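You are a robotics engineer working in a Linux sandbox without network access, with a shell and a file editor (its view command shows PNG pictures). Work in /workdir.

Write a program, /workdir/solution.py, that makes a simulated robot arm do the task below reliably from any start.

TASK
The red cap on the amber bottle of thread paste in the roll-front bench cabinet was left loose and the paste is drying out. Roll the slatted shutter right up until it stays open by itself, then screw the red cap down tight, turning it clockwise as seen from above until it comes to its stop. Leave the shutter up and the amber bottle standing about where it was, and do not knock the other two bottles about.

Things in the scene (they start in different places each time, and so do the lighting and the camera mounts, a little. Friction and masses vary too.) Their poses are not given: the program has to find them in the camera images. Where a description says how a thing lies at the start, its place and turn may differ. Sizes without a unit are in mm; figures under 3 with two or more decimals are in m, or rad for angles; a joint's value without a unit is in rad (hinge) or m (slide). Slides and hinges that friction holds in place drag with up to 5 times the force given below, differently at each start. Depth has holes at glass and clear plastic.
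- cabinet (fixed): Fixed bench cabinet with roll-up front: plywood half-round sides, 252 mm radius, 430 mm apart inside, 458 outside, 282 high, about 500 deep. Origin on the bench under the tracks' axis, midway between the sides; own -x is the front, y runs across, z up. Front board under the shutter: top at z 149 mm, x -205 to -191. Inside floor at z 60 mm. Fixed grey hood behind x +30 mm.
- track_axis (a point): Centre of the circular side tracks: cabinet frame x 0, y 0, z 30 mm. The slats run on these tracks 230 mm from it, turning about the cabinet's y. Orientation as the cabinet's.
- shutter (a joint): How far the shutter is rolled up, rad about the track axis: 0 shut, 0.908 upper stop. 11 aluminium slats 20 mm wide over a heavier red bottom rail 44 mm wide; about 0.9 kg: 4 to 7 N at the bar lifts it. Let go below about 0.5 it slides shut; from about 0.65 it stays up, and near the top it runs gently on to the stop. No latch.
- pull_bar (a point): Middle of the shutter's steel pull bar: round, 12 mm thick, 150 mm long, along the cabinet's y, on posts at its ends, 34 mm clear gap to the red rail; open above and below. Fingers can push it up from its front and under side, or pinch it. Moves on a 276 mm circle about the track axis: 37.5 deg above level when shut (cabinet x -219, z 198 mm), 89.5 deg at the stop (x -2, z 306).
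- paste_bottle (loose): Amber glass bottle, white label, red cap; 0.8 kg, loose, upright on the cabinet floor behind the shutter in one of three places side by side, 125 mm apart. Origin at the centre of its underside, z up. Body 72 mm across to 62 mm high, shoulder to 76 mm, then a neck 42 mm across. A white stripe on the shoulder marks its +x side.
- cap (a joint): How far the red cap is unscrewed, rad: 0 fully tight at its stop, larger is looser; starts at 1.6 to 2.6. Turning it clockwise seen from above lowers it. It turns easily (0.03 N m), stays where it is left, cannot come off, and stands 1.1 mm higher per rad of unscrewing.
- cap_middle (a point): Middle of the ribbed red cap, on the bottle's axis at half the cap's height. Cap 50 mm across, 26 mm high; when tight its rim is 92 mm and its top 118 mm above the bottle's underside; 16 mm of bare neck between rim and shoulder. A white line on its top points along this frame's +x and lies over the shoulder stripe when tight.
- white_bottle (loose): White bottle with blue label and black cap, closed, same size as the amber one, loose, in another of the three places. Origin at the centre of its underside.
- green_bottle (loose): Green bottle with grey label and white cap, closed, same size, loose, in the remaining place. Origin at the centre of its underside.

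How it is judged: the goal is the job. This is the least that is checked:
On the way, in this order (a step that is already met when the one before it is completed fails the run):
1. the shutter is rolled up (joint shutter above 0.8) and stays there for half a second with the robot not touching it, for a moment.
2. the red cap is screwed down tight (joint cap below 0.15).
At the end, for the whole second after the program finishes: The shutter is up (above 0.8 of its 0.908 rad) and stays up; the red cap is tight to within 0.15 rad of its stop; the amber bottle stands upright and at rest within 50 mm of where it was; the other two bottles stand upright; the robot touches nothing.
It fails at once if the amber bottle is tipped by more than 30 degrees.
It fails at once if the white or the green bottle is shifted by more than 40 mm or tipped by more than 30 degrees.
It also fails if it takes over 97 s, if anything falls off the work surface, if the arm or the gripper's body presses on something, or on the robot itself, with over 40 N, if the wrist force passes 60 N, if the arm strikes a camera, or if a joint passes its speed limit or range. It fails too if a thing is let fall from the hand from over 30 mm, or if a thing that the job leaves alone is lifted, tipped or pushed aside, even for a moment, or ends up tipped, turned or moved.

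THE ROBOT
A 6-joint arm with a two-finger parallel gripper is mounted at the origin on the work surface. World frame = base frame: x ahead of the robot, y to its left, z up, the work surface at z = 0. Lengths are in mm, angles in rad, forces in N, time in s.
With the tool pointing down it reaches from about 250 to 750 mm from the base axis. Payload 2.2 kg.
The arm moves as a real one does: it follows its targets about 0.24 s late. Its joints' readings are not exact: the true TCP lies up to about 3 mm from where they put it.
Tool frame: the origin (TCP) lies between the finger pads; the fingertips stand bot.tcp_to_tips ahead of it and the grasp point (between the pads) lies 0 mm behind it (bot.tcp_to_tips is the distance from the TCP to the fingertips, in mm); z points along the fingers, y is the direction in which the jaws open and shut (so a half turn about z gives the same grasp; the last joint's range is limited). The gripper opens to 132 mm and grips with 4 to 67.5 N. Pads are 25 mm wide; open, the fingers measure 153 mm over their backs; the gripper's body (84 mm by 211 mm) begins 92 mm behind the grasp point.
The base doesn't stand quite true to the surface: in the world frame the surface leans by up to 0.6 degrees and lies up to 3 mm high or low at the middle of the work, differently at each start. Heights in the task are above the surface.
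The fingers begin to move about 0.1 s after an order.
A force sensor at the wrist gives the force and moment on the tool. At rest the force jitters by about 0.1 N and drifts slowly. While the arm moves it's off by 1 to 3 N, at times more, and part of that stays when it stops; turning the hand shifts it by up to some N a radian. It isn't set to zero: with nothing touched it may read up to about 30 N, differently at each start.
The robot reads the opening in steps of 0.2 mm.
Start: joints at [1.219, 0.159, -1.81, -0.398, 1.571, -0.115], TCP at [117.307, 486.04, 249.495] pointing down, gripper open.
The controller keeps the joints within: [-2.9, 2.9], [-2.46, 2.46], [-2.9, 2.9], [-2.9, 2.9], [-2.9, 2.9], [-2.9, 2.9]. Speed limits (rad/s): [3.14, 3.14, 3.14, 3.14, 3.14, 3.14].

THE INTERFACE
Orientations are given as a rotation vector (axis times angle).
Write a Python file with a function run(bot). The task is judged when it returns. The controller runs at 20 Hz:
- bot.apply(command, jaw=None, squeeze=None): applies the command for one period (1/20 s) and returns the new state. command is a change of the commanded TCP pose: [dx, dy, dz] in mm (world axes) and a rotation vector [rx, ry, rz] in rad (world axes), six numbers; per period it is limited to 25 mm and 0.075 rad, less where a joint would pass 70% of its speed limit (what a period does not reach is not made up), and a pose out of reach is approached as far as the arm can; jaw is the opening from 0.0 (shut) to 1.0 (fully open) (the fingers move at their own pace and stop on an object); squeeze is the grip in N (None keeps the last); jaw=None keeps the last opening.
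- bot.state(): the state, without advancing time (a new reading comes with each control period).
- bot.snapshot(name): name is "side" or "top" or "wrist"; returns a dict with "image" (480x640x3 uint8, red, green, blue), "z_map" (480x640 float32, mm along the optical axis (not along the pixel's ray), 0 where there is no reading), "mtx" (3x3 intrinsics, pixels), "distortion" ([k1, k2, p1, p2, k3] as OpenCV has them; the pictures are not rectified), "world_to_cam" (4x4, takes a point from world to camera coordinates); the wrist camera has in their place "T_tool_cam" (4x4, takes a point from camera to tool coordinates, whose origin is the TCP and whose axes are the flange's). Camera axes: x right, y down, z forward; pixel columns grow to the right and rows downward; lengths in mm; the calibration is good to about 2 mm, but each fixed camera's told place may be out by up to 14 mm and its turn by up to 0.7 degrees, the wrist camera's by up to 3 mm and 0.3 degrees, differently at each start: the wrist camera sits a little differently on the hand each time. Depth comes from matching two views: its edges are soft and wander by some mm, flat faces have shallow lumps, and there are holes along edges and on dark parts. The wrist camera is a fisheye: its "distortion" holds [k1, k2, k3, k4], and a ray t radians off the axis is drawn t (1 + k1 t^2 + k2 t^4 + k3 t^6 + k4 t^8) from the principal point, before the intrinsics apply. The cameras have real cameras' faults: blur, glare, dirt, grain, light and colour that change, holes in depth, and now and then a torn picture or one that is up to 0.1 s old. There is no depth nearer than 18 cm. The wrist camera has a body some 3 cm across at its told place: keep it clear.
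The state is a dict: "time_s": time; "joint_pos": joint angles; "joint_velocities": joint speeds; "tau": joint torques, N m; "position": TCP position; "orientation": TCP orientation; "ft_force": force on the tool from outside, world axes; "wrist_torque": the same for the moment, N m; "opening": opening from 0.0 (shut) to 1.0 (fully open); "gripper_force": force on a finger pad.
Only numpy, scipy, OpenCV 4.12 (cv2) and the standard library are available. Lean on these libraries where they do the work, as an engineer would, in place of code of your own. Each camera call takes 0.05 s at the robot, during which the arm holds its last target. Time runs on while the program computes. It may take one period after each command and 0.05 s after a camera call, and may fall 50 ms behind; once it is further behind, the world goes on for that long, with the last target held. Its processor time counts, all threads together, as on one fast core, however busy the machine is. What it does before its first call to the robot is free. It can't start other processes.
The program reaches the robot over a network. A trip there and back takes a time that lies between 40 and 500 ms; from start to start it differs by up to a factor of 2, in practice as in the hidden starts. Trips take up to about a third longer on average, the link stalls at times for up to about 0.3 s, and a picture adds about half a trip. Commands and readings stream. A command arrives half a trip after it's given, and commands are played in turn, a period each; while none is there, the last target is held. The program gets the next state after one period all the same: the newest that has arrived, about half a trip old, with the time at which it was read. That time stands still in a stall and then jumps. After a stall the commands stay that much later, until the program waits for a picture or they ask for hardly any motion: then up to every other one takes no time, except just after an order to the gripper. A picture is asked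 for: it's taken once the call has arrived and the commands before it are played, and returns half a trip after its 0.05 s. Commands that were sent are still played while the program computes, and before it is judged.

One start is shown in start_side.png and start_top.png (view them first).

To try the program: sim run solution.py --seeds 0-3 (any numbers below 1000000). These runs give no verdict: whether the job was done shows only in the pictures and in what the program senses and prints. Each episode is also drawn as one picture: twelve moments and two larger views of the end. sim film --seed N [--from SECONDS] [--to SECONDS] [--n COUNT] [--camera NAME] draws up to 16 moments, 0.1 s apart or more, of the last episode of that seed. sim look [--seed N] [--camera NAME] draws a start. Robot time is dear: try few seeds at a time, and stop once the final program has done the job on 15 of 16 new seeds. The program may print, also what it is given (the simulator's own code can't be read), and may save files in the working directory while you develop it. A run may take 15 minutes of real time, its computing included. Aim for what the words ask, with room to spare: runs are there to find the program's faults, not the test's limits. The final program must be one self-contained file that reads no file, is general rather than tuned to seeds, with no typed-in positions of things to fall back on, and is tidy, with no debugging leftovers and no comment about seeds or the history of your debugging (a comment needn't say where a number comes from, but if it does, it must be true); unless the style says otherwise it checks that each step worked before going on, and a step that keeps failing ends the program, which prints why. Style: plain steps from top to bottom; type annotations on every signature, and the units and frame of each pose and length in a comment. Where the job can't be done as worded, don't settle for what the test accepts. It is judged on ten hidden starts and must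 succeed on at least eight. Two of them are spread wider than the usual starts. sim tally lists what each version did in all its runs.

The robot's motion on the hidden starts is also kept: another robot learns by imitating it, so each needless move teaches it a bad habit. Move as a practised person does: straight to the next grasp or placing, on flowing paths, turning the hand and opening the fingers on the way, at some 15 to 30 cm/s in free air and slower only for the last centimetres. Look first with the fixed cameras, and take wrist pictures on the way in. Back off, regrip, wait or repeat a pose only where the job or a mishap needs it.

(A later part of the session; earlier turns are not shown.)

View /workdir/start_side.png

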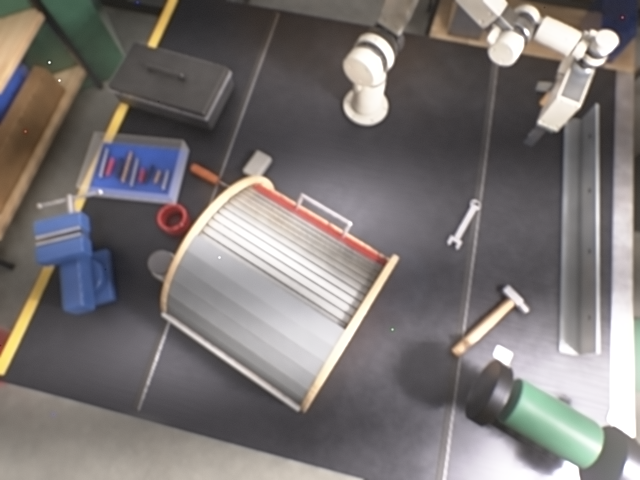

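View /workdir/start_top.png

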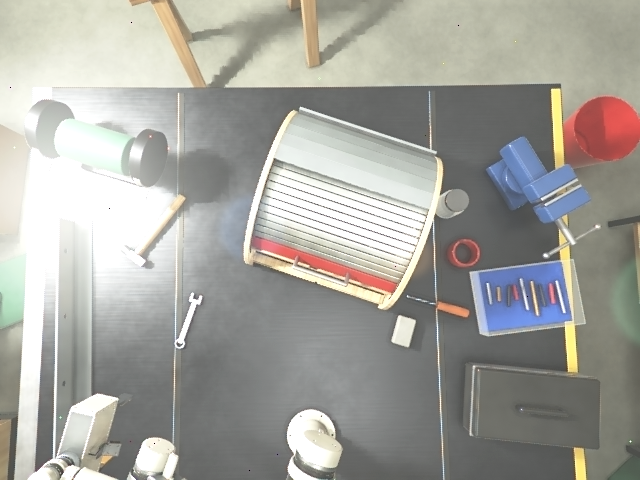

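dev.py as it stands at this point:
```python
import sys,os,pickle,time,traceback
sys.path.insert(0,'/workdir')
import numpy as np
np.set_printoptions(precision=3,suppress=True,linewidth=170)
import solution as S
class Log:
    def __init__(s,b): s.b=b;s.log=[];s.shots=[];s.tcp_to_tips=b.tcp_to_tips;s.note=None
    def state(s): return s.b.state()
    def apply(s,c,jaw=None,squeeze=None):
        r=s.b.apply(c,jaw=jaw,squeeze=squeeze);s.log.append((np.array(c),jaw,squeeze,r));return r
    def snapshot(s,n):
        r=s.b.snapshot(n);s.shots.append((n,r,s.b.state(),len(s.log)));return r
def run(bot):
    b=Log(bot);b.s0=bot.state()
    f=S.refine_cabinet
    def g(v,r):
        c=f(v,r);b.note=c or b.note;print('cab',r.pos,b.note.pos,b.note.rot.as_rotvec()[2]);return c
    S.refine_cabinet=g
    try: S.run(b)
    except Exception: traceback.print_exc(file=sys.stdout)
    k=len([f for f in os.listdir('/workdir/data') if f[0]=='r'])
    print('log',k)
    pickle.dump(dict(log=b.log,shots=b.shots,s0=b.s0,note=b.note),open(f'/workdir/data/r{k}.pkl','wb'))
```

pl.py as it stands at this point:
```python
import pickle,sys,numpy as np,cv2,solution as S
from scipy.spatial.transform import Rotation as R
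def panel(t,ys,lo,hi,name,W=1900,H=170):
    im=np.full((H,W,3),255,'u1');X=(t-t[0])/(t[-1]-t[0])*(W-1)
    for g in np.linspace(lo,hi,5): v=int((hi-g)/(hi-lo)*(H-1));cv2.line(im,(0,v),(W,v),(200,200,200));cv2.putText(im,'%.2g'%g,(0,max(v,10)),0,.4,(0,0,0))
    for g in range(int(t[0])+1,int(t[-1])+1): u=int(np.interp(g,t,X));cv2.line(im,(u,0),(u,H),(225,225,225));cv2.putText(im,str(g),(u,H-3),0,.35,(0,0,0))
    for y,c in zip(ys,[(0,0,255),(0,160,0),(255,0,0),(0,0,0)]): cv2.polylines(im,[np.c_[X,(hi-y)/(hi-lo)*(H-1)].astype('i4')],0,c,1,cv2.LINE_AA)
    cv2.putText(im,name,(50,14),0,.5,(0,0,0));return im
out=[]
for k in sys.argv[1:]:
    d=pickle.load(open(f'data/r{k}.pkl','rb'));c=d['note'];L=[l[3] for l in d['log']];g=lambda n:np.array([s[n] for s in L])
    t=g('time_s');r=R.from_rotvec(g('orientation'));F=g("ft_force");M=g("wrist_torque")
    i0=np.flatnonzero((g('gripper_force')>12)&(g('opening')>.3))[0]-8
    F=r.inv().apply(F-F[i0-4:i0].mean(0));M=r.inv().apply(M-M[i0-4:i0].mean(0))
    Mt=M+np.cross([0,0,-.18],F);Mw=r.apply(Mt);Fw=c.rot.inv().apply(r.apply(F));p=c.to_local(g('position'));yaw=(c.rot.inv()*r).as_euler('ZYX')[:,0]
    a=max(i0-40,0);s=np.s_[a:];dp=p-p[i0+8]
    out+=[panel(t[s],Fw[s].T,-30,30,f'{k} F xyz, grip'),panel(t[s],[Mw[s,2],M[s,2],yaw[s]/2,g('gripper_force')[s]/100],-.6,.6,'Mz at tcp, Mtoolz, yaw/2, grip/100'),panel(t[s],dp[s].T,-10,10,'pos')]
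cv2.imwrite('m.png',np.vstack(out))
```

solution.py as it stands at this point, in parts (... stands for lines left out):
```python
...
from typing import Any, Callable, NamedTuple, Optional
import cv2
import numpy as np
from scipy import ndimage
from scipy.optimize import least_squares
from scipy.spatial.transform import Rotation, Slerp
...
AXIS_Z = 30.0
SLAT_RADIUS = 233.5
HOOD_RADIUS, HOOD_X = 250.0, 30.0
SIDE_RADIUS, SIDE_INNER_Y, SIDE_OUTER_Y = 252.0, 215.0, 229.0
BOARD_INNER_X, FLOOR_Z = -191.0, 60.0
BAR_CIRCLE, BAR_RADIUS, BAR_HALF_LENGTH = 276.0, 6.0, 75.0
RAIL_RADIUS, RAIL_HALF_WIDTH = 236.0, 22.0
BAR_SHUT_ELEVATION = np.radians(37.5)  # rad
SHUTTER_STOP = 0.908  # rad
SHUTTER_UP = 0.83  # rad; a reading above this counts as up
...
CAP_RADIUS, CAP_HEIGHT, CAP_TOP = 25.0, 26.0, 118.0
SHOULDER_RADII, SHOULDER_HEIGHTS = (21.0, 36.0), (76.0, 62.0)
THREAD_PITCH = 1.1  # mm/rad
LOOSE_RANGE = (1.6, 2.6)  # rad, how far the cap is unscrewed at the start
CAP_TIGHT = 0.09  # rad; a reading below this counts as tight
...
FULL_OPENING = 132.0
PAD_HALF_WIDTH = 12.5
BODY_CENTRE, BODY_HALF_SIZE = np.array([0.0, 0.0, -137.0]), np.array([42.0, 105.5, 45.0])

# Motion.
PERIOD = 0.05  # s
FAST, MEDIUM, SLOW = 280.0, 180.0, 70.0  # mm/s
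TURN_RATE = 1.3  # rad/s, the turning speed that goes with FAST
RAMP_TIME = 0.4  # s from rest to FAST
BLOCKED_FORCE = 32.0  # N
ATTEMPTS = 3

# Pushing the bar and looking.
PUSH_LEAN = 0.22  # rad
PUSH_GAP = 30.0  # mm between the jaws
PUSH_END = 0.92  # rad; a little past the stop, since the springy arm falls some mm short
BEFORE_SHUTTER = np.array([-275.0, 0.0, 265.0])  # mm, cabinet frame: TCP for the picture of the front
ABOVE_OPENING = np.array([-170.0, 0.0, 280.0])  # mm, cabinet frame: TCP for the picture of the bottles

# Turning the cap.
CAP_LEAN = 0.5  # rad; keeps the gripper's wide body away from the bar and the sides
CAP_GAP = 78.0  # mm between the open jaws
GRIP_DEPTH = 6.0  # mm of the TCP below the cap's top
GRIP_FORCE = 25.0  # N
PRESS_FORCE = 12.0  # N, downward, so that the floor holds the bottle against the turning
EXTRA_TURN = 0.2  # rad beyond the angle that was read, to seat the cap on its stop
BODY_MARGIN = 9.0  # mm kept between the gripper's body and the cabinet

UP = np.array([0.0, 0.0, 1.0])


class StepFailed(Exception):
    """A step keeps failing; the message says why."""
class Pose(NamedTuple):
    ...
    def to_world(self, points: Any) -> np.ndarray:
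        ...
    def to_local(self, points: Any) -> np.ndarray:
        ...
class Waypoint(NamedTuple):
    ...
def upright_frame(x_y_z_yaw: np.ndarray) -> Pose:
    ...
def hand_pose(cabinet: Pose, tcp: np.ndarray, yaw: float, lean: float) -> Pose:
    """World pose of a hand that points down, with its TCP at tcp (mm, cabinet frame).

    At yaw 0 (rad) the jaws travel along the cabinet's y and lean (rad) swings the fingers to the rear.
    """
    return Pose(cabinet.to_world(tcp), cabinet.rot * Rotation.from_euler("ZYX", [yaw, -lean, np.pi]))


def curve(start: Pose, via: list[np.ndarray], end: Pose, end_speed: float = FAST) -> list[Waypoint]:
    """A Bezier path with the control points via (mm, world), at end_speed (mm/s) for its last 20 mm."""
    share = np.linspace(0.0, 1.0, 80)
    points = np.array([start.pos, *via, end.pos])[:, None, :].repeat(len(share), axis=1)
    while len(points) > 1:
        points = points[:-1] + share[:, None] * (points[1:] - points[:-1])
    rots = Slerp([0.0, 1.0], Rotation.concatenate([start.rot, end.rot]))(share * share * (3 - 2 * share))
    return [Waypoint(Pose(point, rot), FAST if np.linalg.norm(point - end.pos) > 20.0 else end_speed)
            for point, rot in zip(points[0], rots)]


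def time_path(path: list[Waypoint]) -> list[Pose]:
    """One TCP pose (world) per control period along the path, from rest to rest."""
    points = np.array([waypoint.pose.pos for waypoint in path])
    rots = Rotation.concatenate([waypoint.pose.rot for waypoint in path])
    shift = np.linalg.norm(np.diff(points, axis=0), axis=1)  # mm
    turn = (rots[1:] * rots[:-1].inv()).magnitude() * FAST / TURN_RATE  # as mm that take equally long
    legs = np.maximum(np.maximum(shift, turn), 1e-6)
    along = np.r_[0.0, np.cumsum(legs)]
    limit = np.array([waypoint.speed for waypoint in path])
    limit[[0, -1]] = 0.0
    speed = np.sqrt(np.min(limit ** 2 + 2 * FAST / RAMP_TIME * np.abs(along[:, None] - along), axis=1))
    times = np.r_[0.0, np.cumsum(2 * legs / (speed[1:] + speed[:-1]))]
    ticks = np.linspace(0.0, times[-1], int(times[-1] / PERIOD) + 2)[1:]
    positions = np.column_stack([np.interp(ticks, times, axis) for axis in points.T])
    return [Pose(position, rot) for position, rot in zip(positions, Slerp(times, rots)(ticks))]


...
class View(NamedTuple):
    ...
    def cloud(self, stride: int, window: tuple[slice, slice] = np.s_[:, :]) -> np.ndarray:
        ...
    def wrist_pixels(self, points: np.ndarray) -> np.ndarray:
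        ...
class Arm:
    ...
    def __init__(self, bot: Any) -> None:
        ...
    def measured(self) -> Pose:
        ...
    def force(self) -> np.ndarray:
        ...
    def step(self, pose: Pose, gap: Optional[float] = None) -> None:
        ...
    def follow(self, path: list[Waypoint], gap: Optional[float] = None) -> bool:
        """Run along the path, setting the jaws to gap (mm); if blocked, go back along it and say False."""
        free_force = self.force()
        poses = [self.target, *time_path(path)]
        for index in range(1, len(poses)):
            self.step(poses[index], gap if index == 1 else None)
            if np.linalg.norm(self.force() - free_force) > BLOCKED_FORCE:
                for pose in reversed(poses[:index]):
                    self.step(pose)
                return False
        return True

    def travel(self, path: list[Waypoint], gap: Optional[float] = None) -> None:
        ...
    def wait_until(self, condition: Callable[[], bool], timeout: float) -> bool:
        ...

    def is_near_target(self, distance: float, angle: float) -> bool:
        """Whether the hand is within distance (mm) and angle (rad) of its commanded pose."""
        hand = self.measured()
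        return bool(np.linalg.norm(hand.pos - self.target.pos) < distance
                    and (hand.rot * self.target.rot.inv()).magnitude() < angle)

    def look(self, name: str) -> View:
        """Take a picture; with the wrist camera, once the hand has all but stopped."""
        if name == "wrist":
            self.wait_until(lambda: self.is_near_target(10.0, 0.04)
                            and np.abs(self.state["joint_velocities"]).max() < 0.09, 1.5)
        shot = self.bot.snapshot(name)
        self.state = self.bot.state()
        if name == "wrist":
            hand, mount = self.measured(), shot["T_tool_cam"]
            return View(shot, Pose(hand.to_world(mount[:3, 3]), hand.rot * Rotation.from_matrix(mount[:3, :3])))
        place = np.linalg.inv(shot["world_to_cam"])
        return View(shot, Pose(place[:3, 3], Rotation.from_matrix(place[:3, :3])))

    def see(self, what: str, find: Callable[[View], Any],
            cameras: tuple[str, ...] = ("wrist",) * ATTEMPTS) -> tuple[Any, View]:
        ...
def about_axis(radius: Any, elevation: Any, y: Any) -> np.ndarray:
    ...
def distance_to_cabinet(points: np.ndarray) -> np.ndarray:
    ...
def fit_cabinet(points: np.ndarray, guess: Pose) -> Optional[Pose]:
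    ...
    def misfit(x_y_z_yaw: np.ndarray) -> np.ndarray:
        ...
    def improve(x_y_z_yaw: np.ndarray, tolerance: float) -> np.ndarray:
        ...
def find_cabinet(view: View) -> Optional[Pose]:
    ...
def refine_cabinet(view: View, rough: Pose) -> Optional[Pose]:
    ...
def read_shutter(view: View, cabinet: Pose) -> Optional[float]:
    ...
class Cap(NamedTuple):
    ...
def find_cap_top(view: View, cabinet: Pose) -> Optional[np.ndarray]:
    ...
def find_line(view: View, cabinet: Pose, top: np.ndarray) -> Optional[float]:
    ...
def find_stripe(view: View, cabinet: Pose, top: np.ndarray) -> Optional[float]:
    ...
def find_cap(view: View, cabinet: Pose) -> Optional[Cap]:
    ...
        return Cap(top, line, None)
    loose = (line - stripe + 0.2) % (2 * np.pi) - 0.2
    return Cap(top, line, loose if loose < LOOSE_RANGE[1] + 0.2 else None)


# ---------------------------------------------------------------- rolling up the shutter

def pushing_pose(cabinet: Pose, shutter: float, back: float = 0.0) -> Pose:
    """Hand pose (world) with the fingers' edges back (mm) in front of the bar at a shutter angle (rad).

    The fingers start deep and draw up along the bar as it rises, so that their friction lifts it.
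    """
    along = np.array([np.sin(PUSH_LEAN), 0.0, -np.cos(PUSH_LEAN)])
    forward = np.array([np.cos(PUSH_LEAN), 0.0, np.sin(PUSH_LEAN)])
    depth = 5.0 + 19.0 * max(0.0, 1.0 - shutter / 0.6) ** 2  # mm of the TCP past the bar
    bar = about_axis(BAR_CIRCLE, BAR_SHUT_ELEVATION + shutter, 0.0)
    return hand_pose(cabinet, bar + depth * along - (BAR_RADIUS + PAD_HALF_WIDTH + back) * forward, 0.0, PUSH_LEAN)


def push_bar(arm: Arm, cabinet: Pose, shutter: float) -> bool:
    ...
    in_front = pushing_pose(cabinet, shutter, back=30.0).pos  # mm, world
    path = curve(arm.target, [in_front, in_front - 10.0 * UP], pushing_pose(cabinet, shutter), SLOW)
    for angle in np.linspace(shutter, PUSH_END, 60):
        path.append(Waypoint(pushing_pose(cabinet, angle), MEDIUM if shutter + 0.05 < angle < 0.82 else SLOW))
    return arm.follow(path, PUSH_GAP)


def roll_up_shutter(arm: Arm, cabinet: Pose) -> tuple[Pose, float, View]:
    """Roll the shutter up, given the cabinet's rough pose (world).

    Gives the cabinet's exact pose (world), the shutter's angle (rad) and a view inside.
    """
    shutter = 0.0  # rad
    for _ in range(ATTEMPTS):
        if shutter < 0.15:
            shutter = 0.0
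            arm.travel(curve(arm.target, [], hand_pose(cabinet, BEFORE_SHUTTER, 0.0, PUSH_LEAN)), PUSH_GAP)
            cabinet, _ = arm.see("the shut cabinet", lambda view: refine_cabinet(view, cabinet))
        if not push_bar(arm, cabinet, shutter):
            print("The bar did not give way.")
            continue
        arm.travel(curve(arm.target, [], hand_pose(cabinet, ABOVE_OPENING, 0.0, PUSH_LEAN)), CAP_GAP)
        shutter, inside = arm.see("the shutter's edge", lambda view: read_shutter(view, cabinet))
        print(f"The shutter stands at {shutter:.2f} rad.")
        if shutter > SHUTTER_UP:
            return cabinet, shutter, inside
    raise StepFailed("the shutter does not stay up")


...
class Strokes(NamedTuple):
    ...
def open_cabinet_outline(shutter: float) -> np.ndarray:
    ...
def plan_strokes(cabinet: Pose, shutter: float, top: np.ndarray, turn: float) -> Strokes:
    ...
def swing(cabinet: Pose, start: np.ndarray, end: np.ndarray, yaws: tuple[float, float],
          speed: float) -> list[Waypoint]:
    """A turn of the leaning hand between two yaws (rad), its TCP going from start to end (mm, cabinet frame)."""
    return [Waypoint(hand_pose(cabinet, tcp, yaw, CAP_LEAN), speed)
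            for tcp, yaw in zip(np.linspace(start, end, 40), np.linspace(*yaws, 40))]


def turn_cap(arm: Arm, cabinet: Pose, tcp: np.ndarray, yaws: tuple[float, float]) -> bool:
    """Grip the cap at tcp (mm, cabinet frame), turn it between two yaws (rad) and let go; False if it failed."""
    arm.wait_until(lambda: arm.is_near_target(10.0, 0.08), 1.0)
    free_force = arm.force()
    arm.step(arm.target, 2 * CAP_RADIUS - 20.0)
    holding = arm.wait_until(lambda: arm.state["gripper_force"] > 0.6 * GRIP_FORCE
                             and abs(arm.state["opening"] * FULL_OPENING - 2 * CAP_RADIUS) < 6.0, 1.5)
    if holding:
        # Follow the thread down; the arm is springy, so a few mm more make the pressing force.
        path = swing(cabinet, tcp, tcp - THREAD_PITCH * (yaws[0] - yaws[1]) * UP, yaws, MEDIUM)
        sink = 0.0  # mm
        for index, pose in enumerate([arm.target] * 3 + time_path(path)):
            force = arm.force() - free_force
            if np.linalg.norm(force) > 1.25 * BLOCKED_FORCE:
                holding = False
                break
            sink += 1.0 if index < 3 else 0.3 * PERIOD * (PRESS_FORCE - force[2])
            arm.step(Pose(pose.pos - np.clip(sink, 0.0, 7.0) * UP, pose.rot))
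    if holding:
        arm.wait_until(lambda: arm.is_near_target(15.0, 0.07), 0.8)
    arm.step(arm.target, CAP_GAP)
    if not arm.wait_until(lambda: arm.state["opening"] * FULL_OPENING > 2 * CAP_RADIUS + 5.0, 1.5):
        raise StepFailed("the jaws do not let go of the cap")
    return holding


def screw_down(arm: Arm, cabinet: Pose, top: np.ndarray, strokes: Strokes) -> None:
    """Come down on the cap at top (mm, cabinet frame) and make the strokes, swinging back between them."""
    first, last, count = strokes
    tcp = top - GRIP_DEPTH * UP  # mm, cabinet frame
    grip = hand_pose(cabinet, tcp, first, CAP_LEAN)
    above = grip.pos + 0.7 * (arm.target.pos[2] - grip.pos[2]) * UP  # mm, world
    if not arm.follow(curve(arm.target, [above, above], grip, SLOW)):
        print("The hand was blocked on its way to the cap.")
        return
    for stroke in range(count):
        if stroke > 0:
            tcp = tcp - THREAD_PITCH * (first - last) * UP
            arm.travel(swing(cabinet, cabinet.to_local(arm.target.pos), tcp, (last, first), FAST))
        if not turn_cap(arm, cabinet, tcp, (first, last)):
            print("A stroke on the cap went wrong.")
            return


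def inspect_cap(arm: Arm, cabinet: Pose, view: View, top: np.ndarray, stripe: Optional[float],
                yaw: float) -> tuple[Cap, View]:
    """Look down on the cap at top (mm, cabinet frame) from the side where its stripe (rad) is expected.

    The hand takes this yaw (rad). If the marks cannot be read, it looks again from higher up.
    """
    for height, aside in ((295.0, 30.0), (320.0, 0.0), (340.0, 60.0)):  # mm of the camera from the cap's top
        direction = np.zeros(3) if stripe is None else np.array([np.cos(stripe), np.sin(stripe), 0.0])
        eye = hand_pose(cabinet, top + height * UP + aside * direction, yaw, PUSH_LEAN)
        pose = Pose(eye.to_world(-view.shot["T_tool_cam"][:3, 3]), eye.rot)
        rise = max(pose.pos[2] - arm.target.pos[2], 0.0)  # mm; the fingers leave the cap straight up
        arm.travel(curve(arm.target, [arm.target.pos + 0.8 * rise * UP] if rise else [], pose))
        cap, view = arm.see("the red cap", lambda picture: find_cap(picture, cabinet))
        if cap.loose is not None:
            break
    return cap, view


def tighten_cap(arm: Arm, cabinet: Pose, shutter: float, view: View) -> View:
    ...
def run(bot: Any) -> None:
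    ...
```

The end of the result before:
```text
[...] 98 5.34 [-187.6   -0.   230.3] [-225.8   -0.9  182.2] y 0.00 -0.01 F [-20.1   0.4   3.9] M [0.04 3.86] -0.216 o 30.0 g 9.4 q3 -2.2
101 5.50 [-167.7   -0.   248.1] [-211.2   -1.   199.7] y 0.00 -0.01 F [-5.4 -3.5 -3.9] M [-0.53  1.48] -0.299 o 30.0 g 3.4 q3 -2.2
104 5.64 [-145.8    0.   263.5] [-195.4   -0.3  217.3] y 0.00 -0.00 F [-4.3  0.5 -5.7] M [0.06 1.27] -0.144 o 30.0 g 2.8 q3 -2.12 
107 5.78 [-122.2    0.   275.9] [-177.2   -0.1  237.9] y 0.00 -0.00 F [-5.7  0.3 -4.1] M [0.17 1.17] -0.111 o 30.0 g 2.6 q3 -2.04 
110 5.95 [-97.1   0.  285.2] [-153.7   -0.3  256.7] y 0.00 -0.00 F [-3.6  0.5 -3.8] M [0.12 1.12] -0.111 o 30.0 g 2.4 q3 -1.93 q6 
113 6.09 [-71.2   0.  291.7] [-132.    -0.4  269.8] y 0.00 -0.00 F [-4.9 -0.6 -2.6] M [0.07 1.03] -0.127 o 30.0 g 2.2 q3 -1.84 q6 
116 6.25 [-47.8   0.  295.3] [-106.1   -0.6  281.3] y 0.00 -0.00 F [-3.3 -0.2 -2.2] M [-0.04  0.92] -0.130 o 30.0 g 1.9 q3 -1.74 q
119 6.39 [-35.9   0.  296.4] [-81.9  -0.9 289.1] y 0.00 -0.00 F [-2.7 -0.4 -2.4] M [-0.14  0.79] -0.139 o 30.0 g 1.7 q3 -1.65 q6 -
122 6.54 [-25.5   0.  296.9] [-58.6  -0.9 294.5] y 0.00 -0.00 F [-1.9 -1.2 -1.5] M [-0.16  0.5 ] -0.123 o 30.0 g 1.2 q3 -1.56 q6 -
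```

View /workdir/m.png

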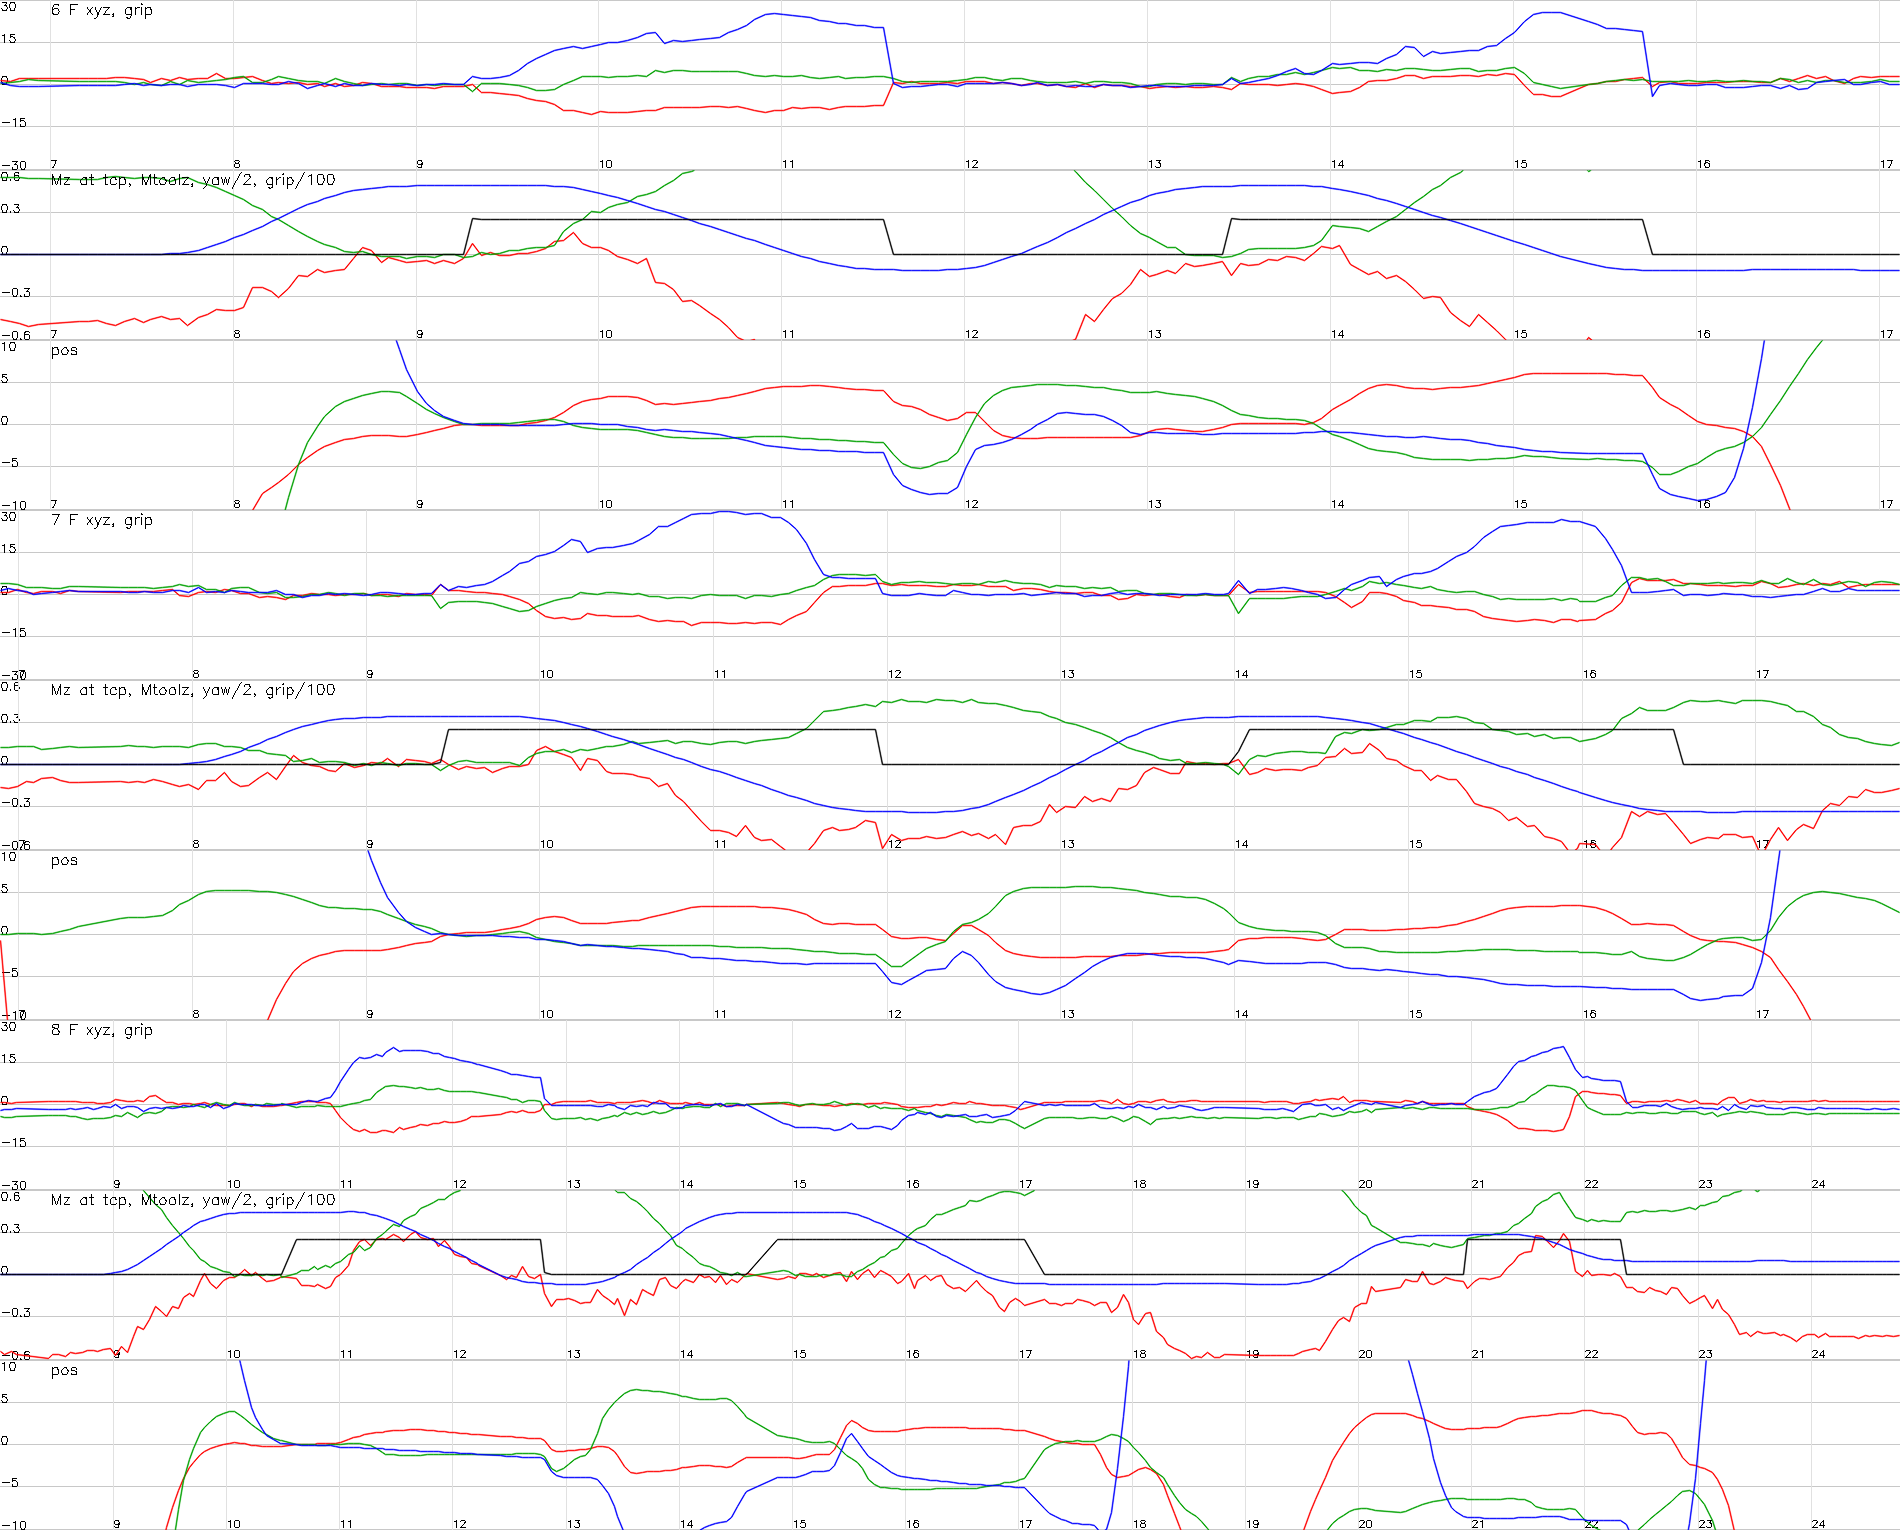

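```bash
cd /workdir; cat > jt.py <<'E'
import pickle,sys,numpy as np,cv2,solution as S
from scipy.spatial.transform import Rotation as R
from scipy.optimize import least_squares
src=open('pl.py').read();exec(src[:src.index('out=[]')])
W=np.array([[0,0,1],[0,1,0],[0,-1,0],[0,1,0],[0,0,1],[0,-1,0.]]);L=np.array([[0,57.16,247.17],[0,0,370.9],[0,0,293.28],[0,0,167.69],[0,-250.38,0],[0,0,0]]);M=np.array([[0,-1,0],[0,0,-1],[1,0,0.]])
def fk(q):
    r=np.eye(3);p=np.zeros(3)
    for i in range(6): r=r@R.from_rotvec(W[i]*q[i]).as_matrix();p=p+r@L[i]
    return p,R.from_matrix(r@M)
def ik(p,r,q): return least_squares(lambda q:(lambda a:np.r_[a[0]-p,300*(a[1]*r.inv()).as_rotvec()])(fk(q)),q,method='lm').x
if __name__=='__main__':
  out=[]
  for k in sys.argv[1:]:
    d=pickle.load(open(f'data/r{k}.pkl','rb'));p=d['s0']['position'].copy();r=R.from_rotvec(d['s0']['orientation']);q=d['s0']['joint_pos'];Q=[]
    for l in d['log'][:380]: p=p+l[0][:3];r=R.from_rotvec(l[0][3:])*r;q=ik(p,r,q);Q.append(q)
    Q=np.array(Q);A=np.array([l[3]['joint_pos'] for l in d['log'][:380]]);t=np.arange(len(Q))*.05
    for j in(0,1,2,3):
        lo,hi=A[50:,j].min()-.02,A[50:,j].max()+.02
        out.append(panel(t[50:],[np.interp(t-.34,t,Q[:,j])[50:],A[50:,j]],lo,hi,f'{k} q{j+1} cmd delayed(red) meas',H=220))
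  cv2.imwrite('m.png',np.vstack(out))
E
python3 jt.py 6 8
cat > cl2.py <<'E'
import pickle,sys,numpy as np,solution as S
from scipy.spatial.transform import Rotation as R
for k in sys.argv[1:]:
    d=pickle.load(open(f'data/r{k}.pkl','rb'));c=d['note'];O=c.to_world(S.open_cabinet_outline(.908));i0=d['shots'][2][3];v=[]
    for l in d['log'][i0:]:
        s=l[3];q=S.Pose(s['position'],R.from_rotvec(s['orientation'])).to_local(O);e=np.linalg.norm(np.maximum(abs(q-S.BODY_CENTRE)-S.BODY_HALF_SIZE,0),axis=1);v.append((e.min(),s['time_s'],c.to_local(O[e.argmin()]).round()))
    q=np.array([l[3]['joint_pos'] for l in d['log']]);F=np.array([l[3]['ft_force'] for l in d['log']]);ia=d['shots'][1][3]
    g=np.array([l[3]['gripper_force']>20 and l[3]['opening']>.3 for l in d['log']]);e=np.flatnonzero(np.diff(np.r_[0,g,0])).reshape(-1,2)
    print(k,'clear %.1f t %.1f'%min(v,key=lambda a:a[0])[:2],min(v,key=lambda a:a[0])[2],'q3min %.2f q6 %.2f %.2f'%(q[:,2].min(),q[:,5].min(),q[:,5].max()),'pushF %.0f'%np.linalg.norm(F[ia:i0]-F[ia],axis=1).max(),'Fz',[(round((F[a+8:b-4,2]-F[a-3,2]).min()),round((F[a:b,2]-F[a-3,2]).max())) for a,b in e if b-a>14],'shots',len(d['shots']))
E
python3 cl2.py 6 7 8
```

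View /workdir/m.png

```text
6 clear 6.8 t 15.9 [-118.  229.  253.] q3min -2.45 q6 -0.33 1.05 pushF 17 Fz [(10, 25), (4, 26)] shots 4
7 clear 26.8 t 12.1 [-24.  80. 265.] q3min -2.14 q6 -0.14 1.44 pushF 9 Fz [(6, 29), (-1, 27)] shots 4
8 clear 4.4 t 17.7 [-126.  229.  248.] q3min -2.36 q6 -1.32 -0.11 pushF 25 Fz [(8, 20), (-9, 1), (8, 20)] shots 5
```

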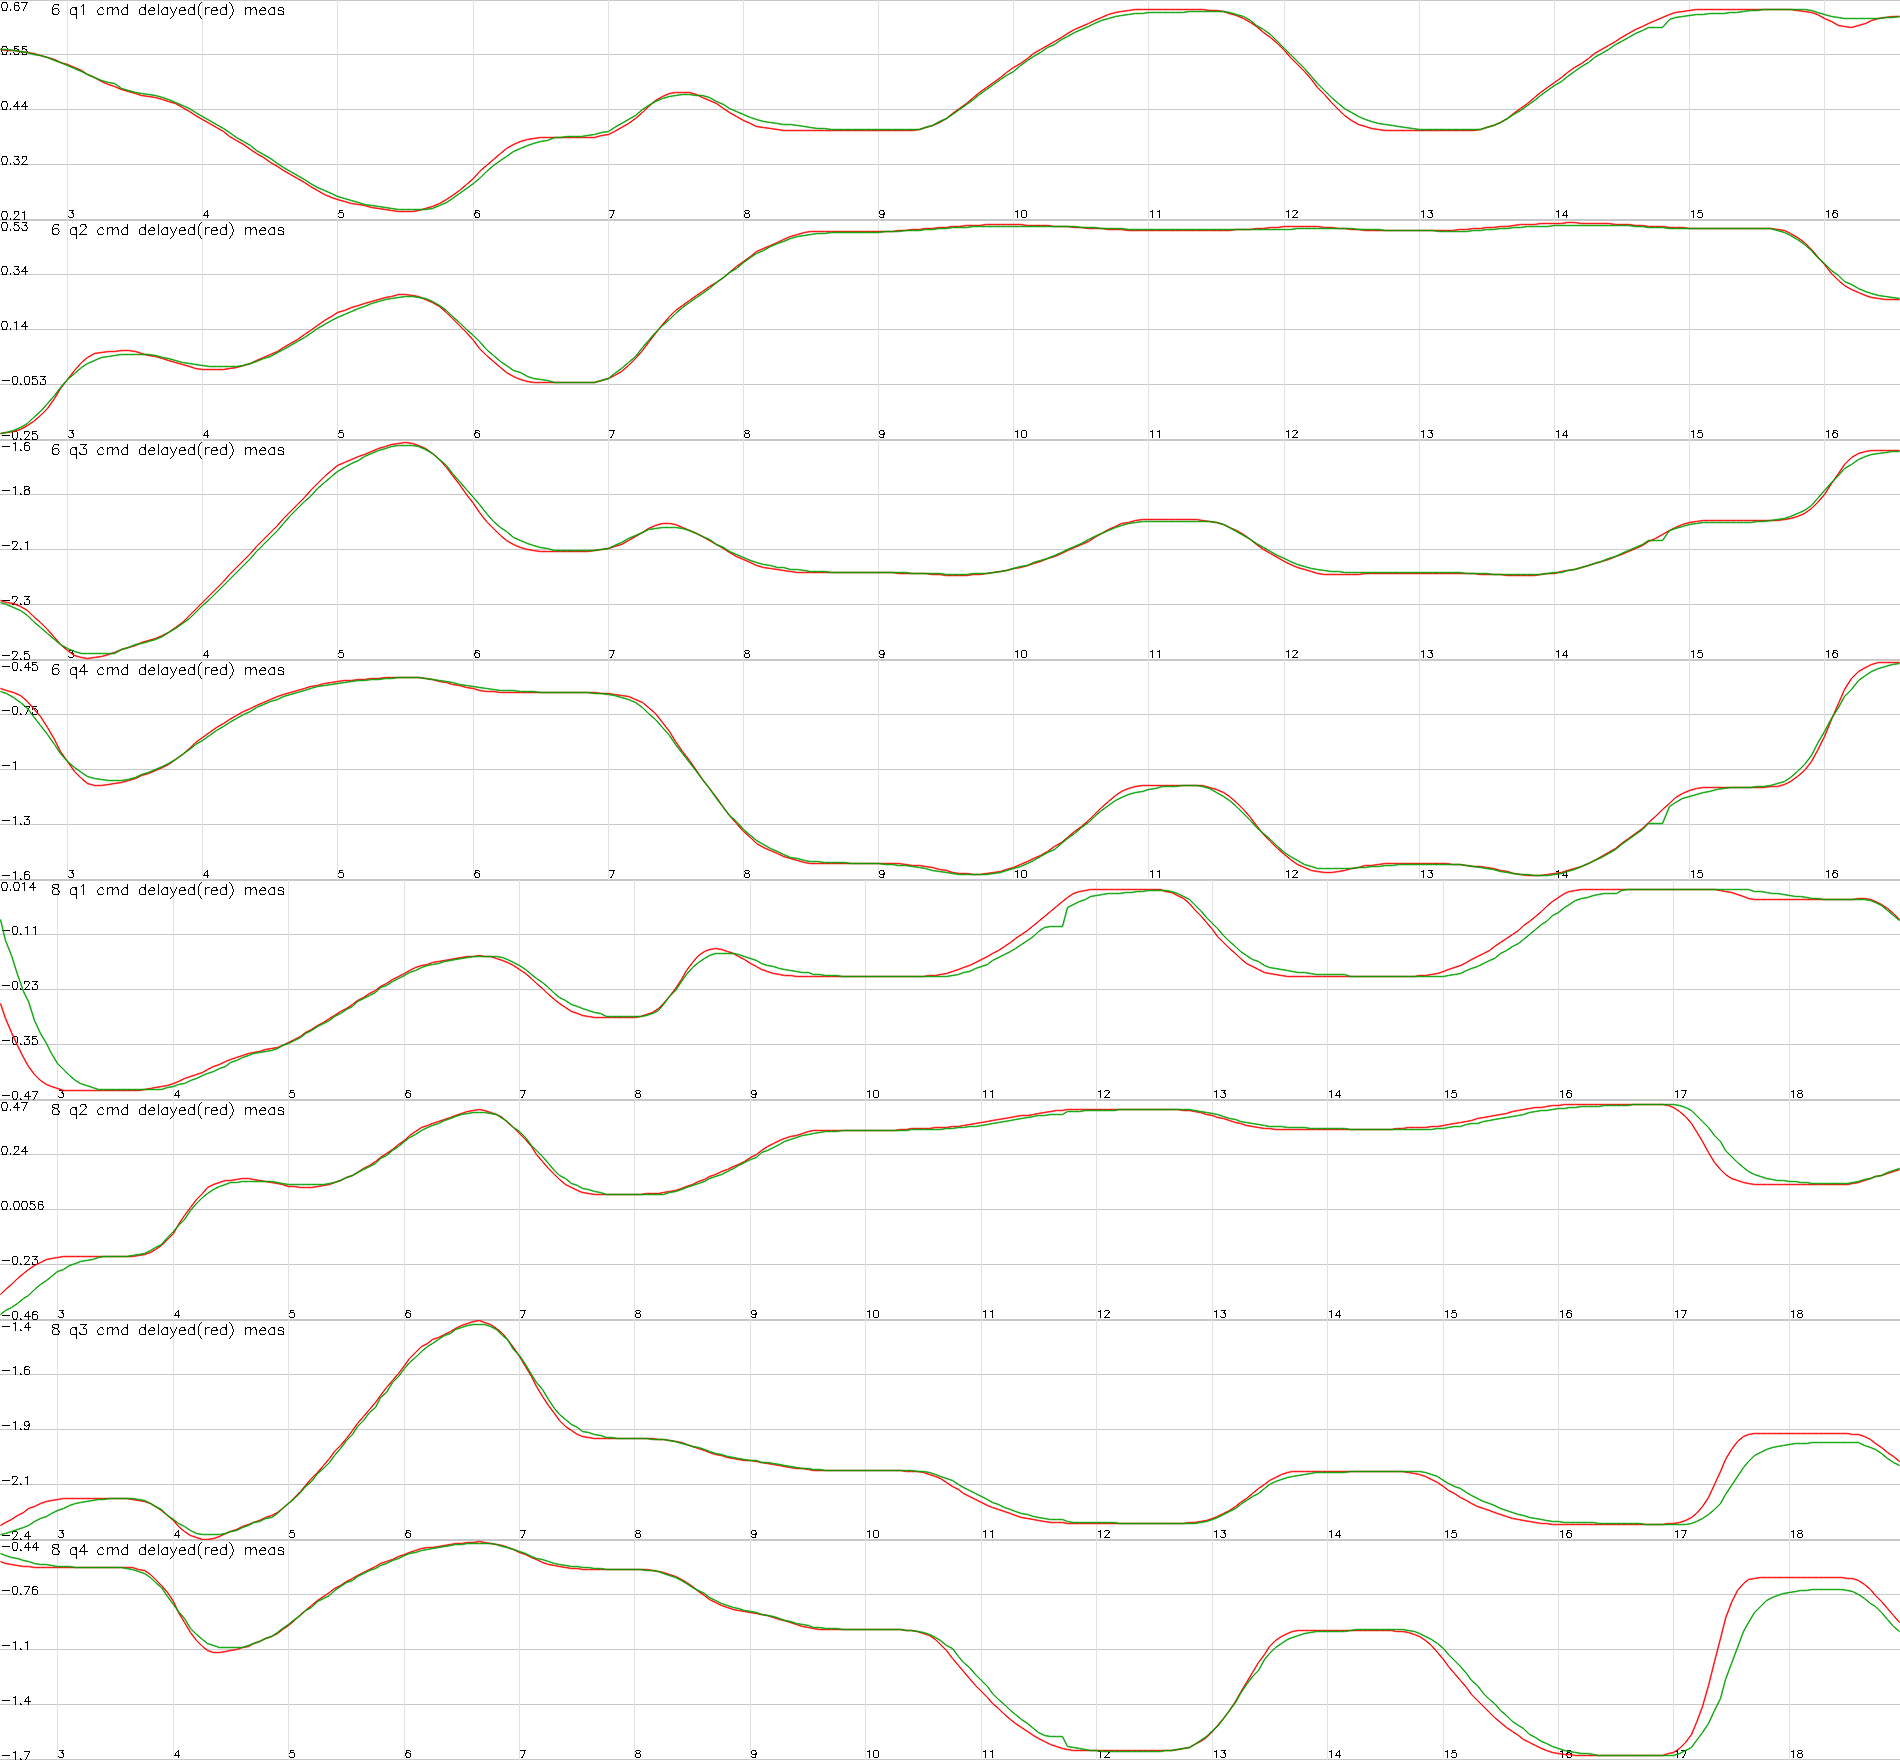

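```bash
cd /workdir; python3 - <<'E'
s=open('solution.py').read()
def rep(a,b):
    global s
    assert s.count(a)>=1,a
    s=s.replace(a,b)
def between(a,b,new):
    global s
    i=s.index(a);j=s.index(b,i);s=s[:i]+new+s[j:]
rep("np.maximum(np.maximum(shift, turn), 1e-6)","np.maximum(np.hypot(shift, turn), 1e-6)")
rep("BLOCKED_FORCE = 32.0","BLOCKED_FORCE = 38.0")
rep("1.25 * BLOCKED_FORCE","BLOCKED_FORCE")
rep("PUSH_LEAN = 0.22  # rad\n","LOOK_LEAN = 0.22  # rad; the wrist camera then looks straight down\n")
rep("BODY_MARGIN = 9.0","BODY_MARGIN = 11.0")
rep("GRIP_DEPTH = 6.0","GRIP_DEPTH = 5.0")
rep('''def curve(start: Pose, via: list[np.ndarray], end: Pose, end_speed: float = FAST) -> list[Waypoint]:
    """A Bezier path with the control points via (mm, world), at end_speed (mm/s) for its last 20 mm."""''','''def curve(start: Pose, via: list[np.ndarray], end: Pose, speed: float = FAST,
          end_speed: float = FAST) -> list[Waypoint]:
    """A Bezier path with the control points via (mm, world) at speed (mm/s), its last 20 mm at end_speed."""''')
rep("FAST if np.linalg.norm(point - end.pos) > 20.0 else end_speed)","speed if np.linalg.norm(point - end.pos) > 20.0 else min(speed, end_speed))")
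rep("grip, SLOW)","grip, end_speed=SLOW)")
rep("if rise else [], pose))","if rise else [], pose, 220.0))")
rep('''        if name == "wrist":
            self.wait_until(lambda: self.is_near_target(10.0, 0.04)
                            and np.abs(self.state["joint_velocities"]).max() < 0.09, 1.5)
''','''        if name == "wrist" and not self.wait_until(self.has_arrived, 1.5):
            self.target = self.measured()  # the controller has cut a command short
''')
rep('''    def look(self''','''    def has_arrived(self) -> bool:
        """Whether the hand has all but stopped at its commanded pose."""
        return self.is_near_target(8.0, 0.04) and bool(np.abs(self.state["joint_velocities"]).max() < 0.09)

    def look(self''')
rep("with the wrist camera, once the hand has all but stopped.","with the wrist camera, once the hand has arrived.")
between("def pushing_pose","def roll_up_shutter",'''def starting_lean(cabinet: Pose) -> float:
    """The hand's lean (rad) at the shut bar: as far toward the track axis as the folding elbow allows."""
    reach = np.linalg.norm(cabinet.to_world(about_axis(BAR_CIRCLE, BAR_SHUT_ELEVATION, 0.0))[:2])  # mm
    return float(np.interp(reach, [370.0, 470.0], [LOOK_LEAN, 0.46]))


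def pushing_pose(cabinet: Pose, shutter: float) -> Pose:
    """Hand pose (world) with the fingers' edges against the bar at this shutter angle (rad).

    The fingers start deep and draw up along the bar, so that their friction lifts it and cannot wedge it.
    """
    lean = np.interp(shutter, [0.2, SHUTTER_STOP], [starting_lean(cabinet), LOOK_LEAN])
    depth = np.interp(shutter, [-0.05, 0.1, 0.3, 0.6], [30.0, 15.0, 8.0, 5.0])  # mm of the TCP past the bar
    along, forward = np.array([np.sin(lean), 0.0, -np.cos(lean)]), np.array([np.cos(lean), 0.0, np.sin(lean)])
    bar = about_axis(BAR_CIRCLE, BAR_SHUT_ELEVATION + shutter, 0.0)
    return hand_pose(cabinet, bar + depth * along - (BAR_RADIUS + PAD_HALF_WIDTH) * forward, 0.0, lean)


def push_bar(arm: Arm, cabinet: Pose, shutter: float) -> bool:
    """Scoop the fingers under the bar at this shutter angle (rad) and push it to the top in one sweep."""
    run_up = shutter - 0.05  # rad
    start = pushing_pose(cabinet, run_up)
    in_front = start.pos + cabinet.rot.apply([-18.0, 0.0, 0.0])  # mm, world
    path = curve(arm.target, [in_front + 10.0 * UP, in_front - 10.0 * UP], start, end_speed=SLOW)
    for angle in np.linspace(run_up, PUSH_END, 70):
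        path.append(Waypoint(pushing_pose(cabinet, angle), MEDIUM if shutter + 0.06 < angle < 0.84 else SLOW))
    return arm.follow(path, PUSH_GAP)


''')
rep("            arm.travel(curve(arm.target, [], hand_pose(cabinet, BEFORE_SHUTTER, 0.0, PUSH_LEAN)), PUSH_GAP)","            before = hand_pose(cabinet, BEFORE_SHUTTER, 0.0, starting_lean(cabinet))\n            arm.travel(curve(arm.target, [], before), PUSH_GAP)")
rep("[-275.0, 0.0, 265.0]","[-275.0, 0.0, 250.0]")
rep("PUSH_LEAN","LOOK_LEAN")
between("def turn_cap","def screw_down",'''def press_and_turn(arm: Arm, path: list[Waypoint], free_force: np.ndarray) -> bool:
    """Press down on the gripped cap, then keep pressing along the path; False if that fails.

    free_force (N, world axes) is what the wrist sensor read before the grip.
    """
    # The arm is springy: commanding it a few mm below where it stands makes the pressing force.
    start = arm.target
    first_sink = start.pos[2] - arm.measured().pos[2] + 2.0  # mm
    sink = first_sink

    def press(pose: Pose) -> np.ndarray:
        """One period at this pose (world), lowered to keep up the pressing force; gives the force (N)."""
        nonlocal sink
        sink += 0.3 * PERIOD * (PRESS_FORCE - (arm.force() - free_force)[2])
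        sink = np.clip(sink, first_sink - 4.0, first_sink + 8.0)
        arm.step(Pose(pose.pos - sink * UP, pose.rot))
        return arm.force() - free_force

    pressing = any(press(start)[2] > 0.35 * PRESS_FORCE for _ in range(50))
    turned = pressing and all(np.linalg.norm(press(pose)) < BLOCKED_FORCE for pose in time_path(path))
    # Ease off while the arm catches up, so that the hand does not drop when it lets go.
    arm.step(Pose(np.r_[arm.target.pos[:2], arm.measured().pos[2]], arm.target.rot))
    arm.wait_until(lambda: arm.is_near_target(15.0, 0.07), 0.8)
    return turned


def turn_cap(arm: Arm, cabinet: Pose, tcp: np.ndarray, yaws: tuple[float, float]) -> bool:
    """Grip the cap at tcp (mm, cabinet frame), turn it between two yaws (rad) and let go; False if it failed."""
    arm.wait_until(lambda: arm.is_near_target(8.0, 0.08), 1.0)
    free_force = arm.force()
    arm.step(arm.target, 2 * CAP_RADIUS - 20.0)
    holding = arm.wait_until(lambda: arm.state["gripper_force"] > 0.6 * GRIP_FORCE
                             and abs(arm.state["opening"] * FULL_OPENING - 2 * CAP_RADIUS) < 6.0, 1.5)
    down_the_thread = tcp - THREAD_PITCH * (yaws[0] - yaws[1]) * UP  # mm, cabinet frame
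    turned = holding and press_and_turn(arm, swing(cabinet, tcp, down_the_thread, yaws, MEDIUM), free_force)
    arm.step(arm.target, CAP_GAP)
    if not arm.wait_until(lambda: arm.state["opening"] * FULL_OPENING > 2 * CAP_RADIUS + 5.0, 1.5):
        raise StepFailed("the jaws do not let go of the cap")
    return turned


''')
open('solution.py','w').write(s)
E
sim run dev.py --seeds 3,6,7,8 || sim run dev.py --seeds 6-8; ls data
```

```text
seed 3: ran (26.63 s)
  peaks (forces smoothed over 0.04 s; joint_speed as a share of its limit): {'wrist_N': 28.14, 'joint_speed': 0.54}
  printed:
    cab [667.904 -37.651   5.268] [665.333 -24.086  -1.233] -0.14725255475484014
    The shutter stands at 0.90 rad.
    Turning the cap by 2.53 rad.
    The cap is -0.01 rad from its stop; the bottle has moved by 5 mm.
    Done: the cap is tight and the shutter stands at 0.90 rad.
    log 12
seed 6: ran (21.52 s)
  peaks (forces smoothed over 0.04 s; joint_speed as a share of its limit): {'wrist_N': 18.09, 'joint_speed': 0.56}
  printed:
    cab [668.129 -22.604   6.184] [671.525 -17.227   3.005] 0.26224988083194173
    The shutter stands at 0.90 rad.
    Turning the cap by 2.05 rad.
    The cap is 0.00 rad from its stop; the bottle has moved by 6 mm.
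    Done: the cap is tight and the shutter stands at 0.91 rad.
    log 9
seed 7: ran (21.15 s)
  peaks (forces smoothed over 0.04 s; joint_speed as a share of its limit): {'wrist_N': 28.99, 'joint_speed': 0.55}
  printed:
    cab [611.577 151.261   0.801] [608.274 159.558   1.129] -0.07506924614607041
    The shutter stands at 0.91 rad.
    Turning the cap by 2.50 rad.
    The cap is 0.01 rad from its stop; the bottle has moved by 2 mm.
    Done: the cap is tight and the shutter stands at 0.92 rad.
    log 10
seed 8: ran (22.02 s)
  peaks (forces smoothed over 0.04 s; joint_speed as a share of its limit): {'wrist_N': 29.09, 'joint_speed': 0.53}
  printed:
    cab [678.906  78.674   4.886] [674.706  89.942  -1.622] -0.12816116584835918
    The shutter stands at 0.90 rad.
    Turning the cap by 2.21 rad.
    The cap is 0.01 rad from its stop; the bottle has moved by 2 mm.
    Done: the cap is tight and the shutter stands at 0.91 rad.
    log 11
seed 3 drawn, picture: /workdir/pics/film_19_3.png
seed 6 drawn, picture: /workdir/pics/film_19_6.png
seed 7 drawn, picture: /workdir/pics/film_19_7.png
seed 8 drawn, picture: /workdir/pics/film_19_8.png
4 run
p0.pkl
p1.pkl
p2.pkl
p3.pkl
p4.pkl
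p5.pkl
r0.pkl
r1.pkl
r10.pkl
r11.pkl
r12.pkl
r2.pkl
r3.pkl
r4.pkl
r5.pkl
r6.pkl
r7.pkl
r8.pkl
r9.pkl
```

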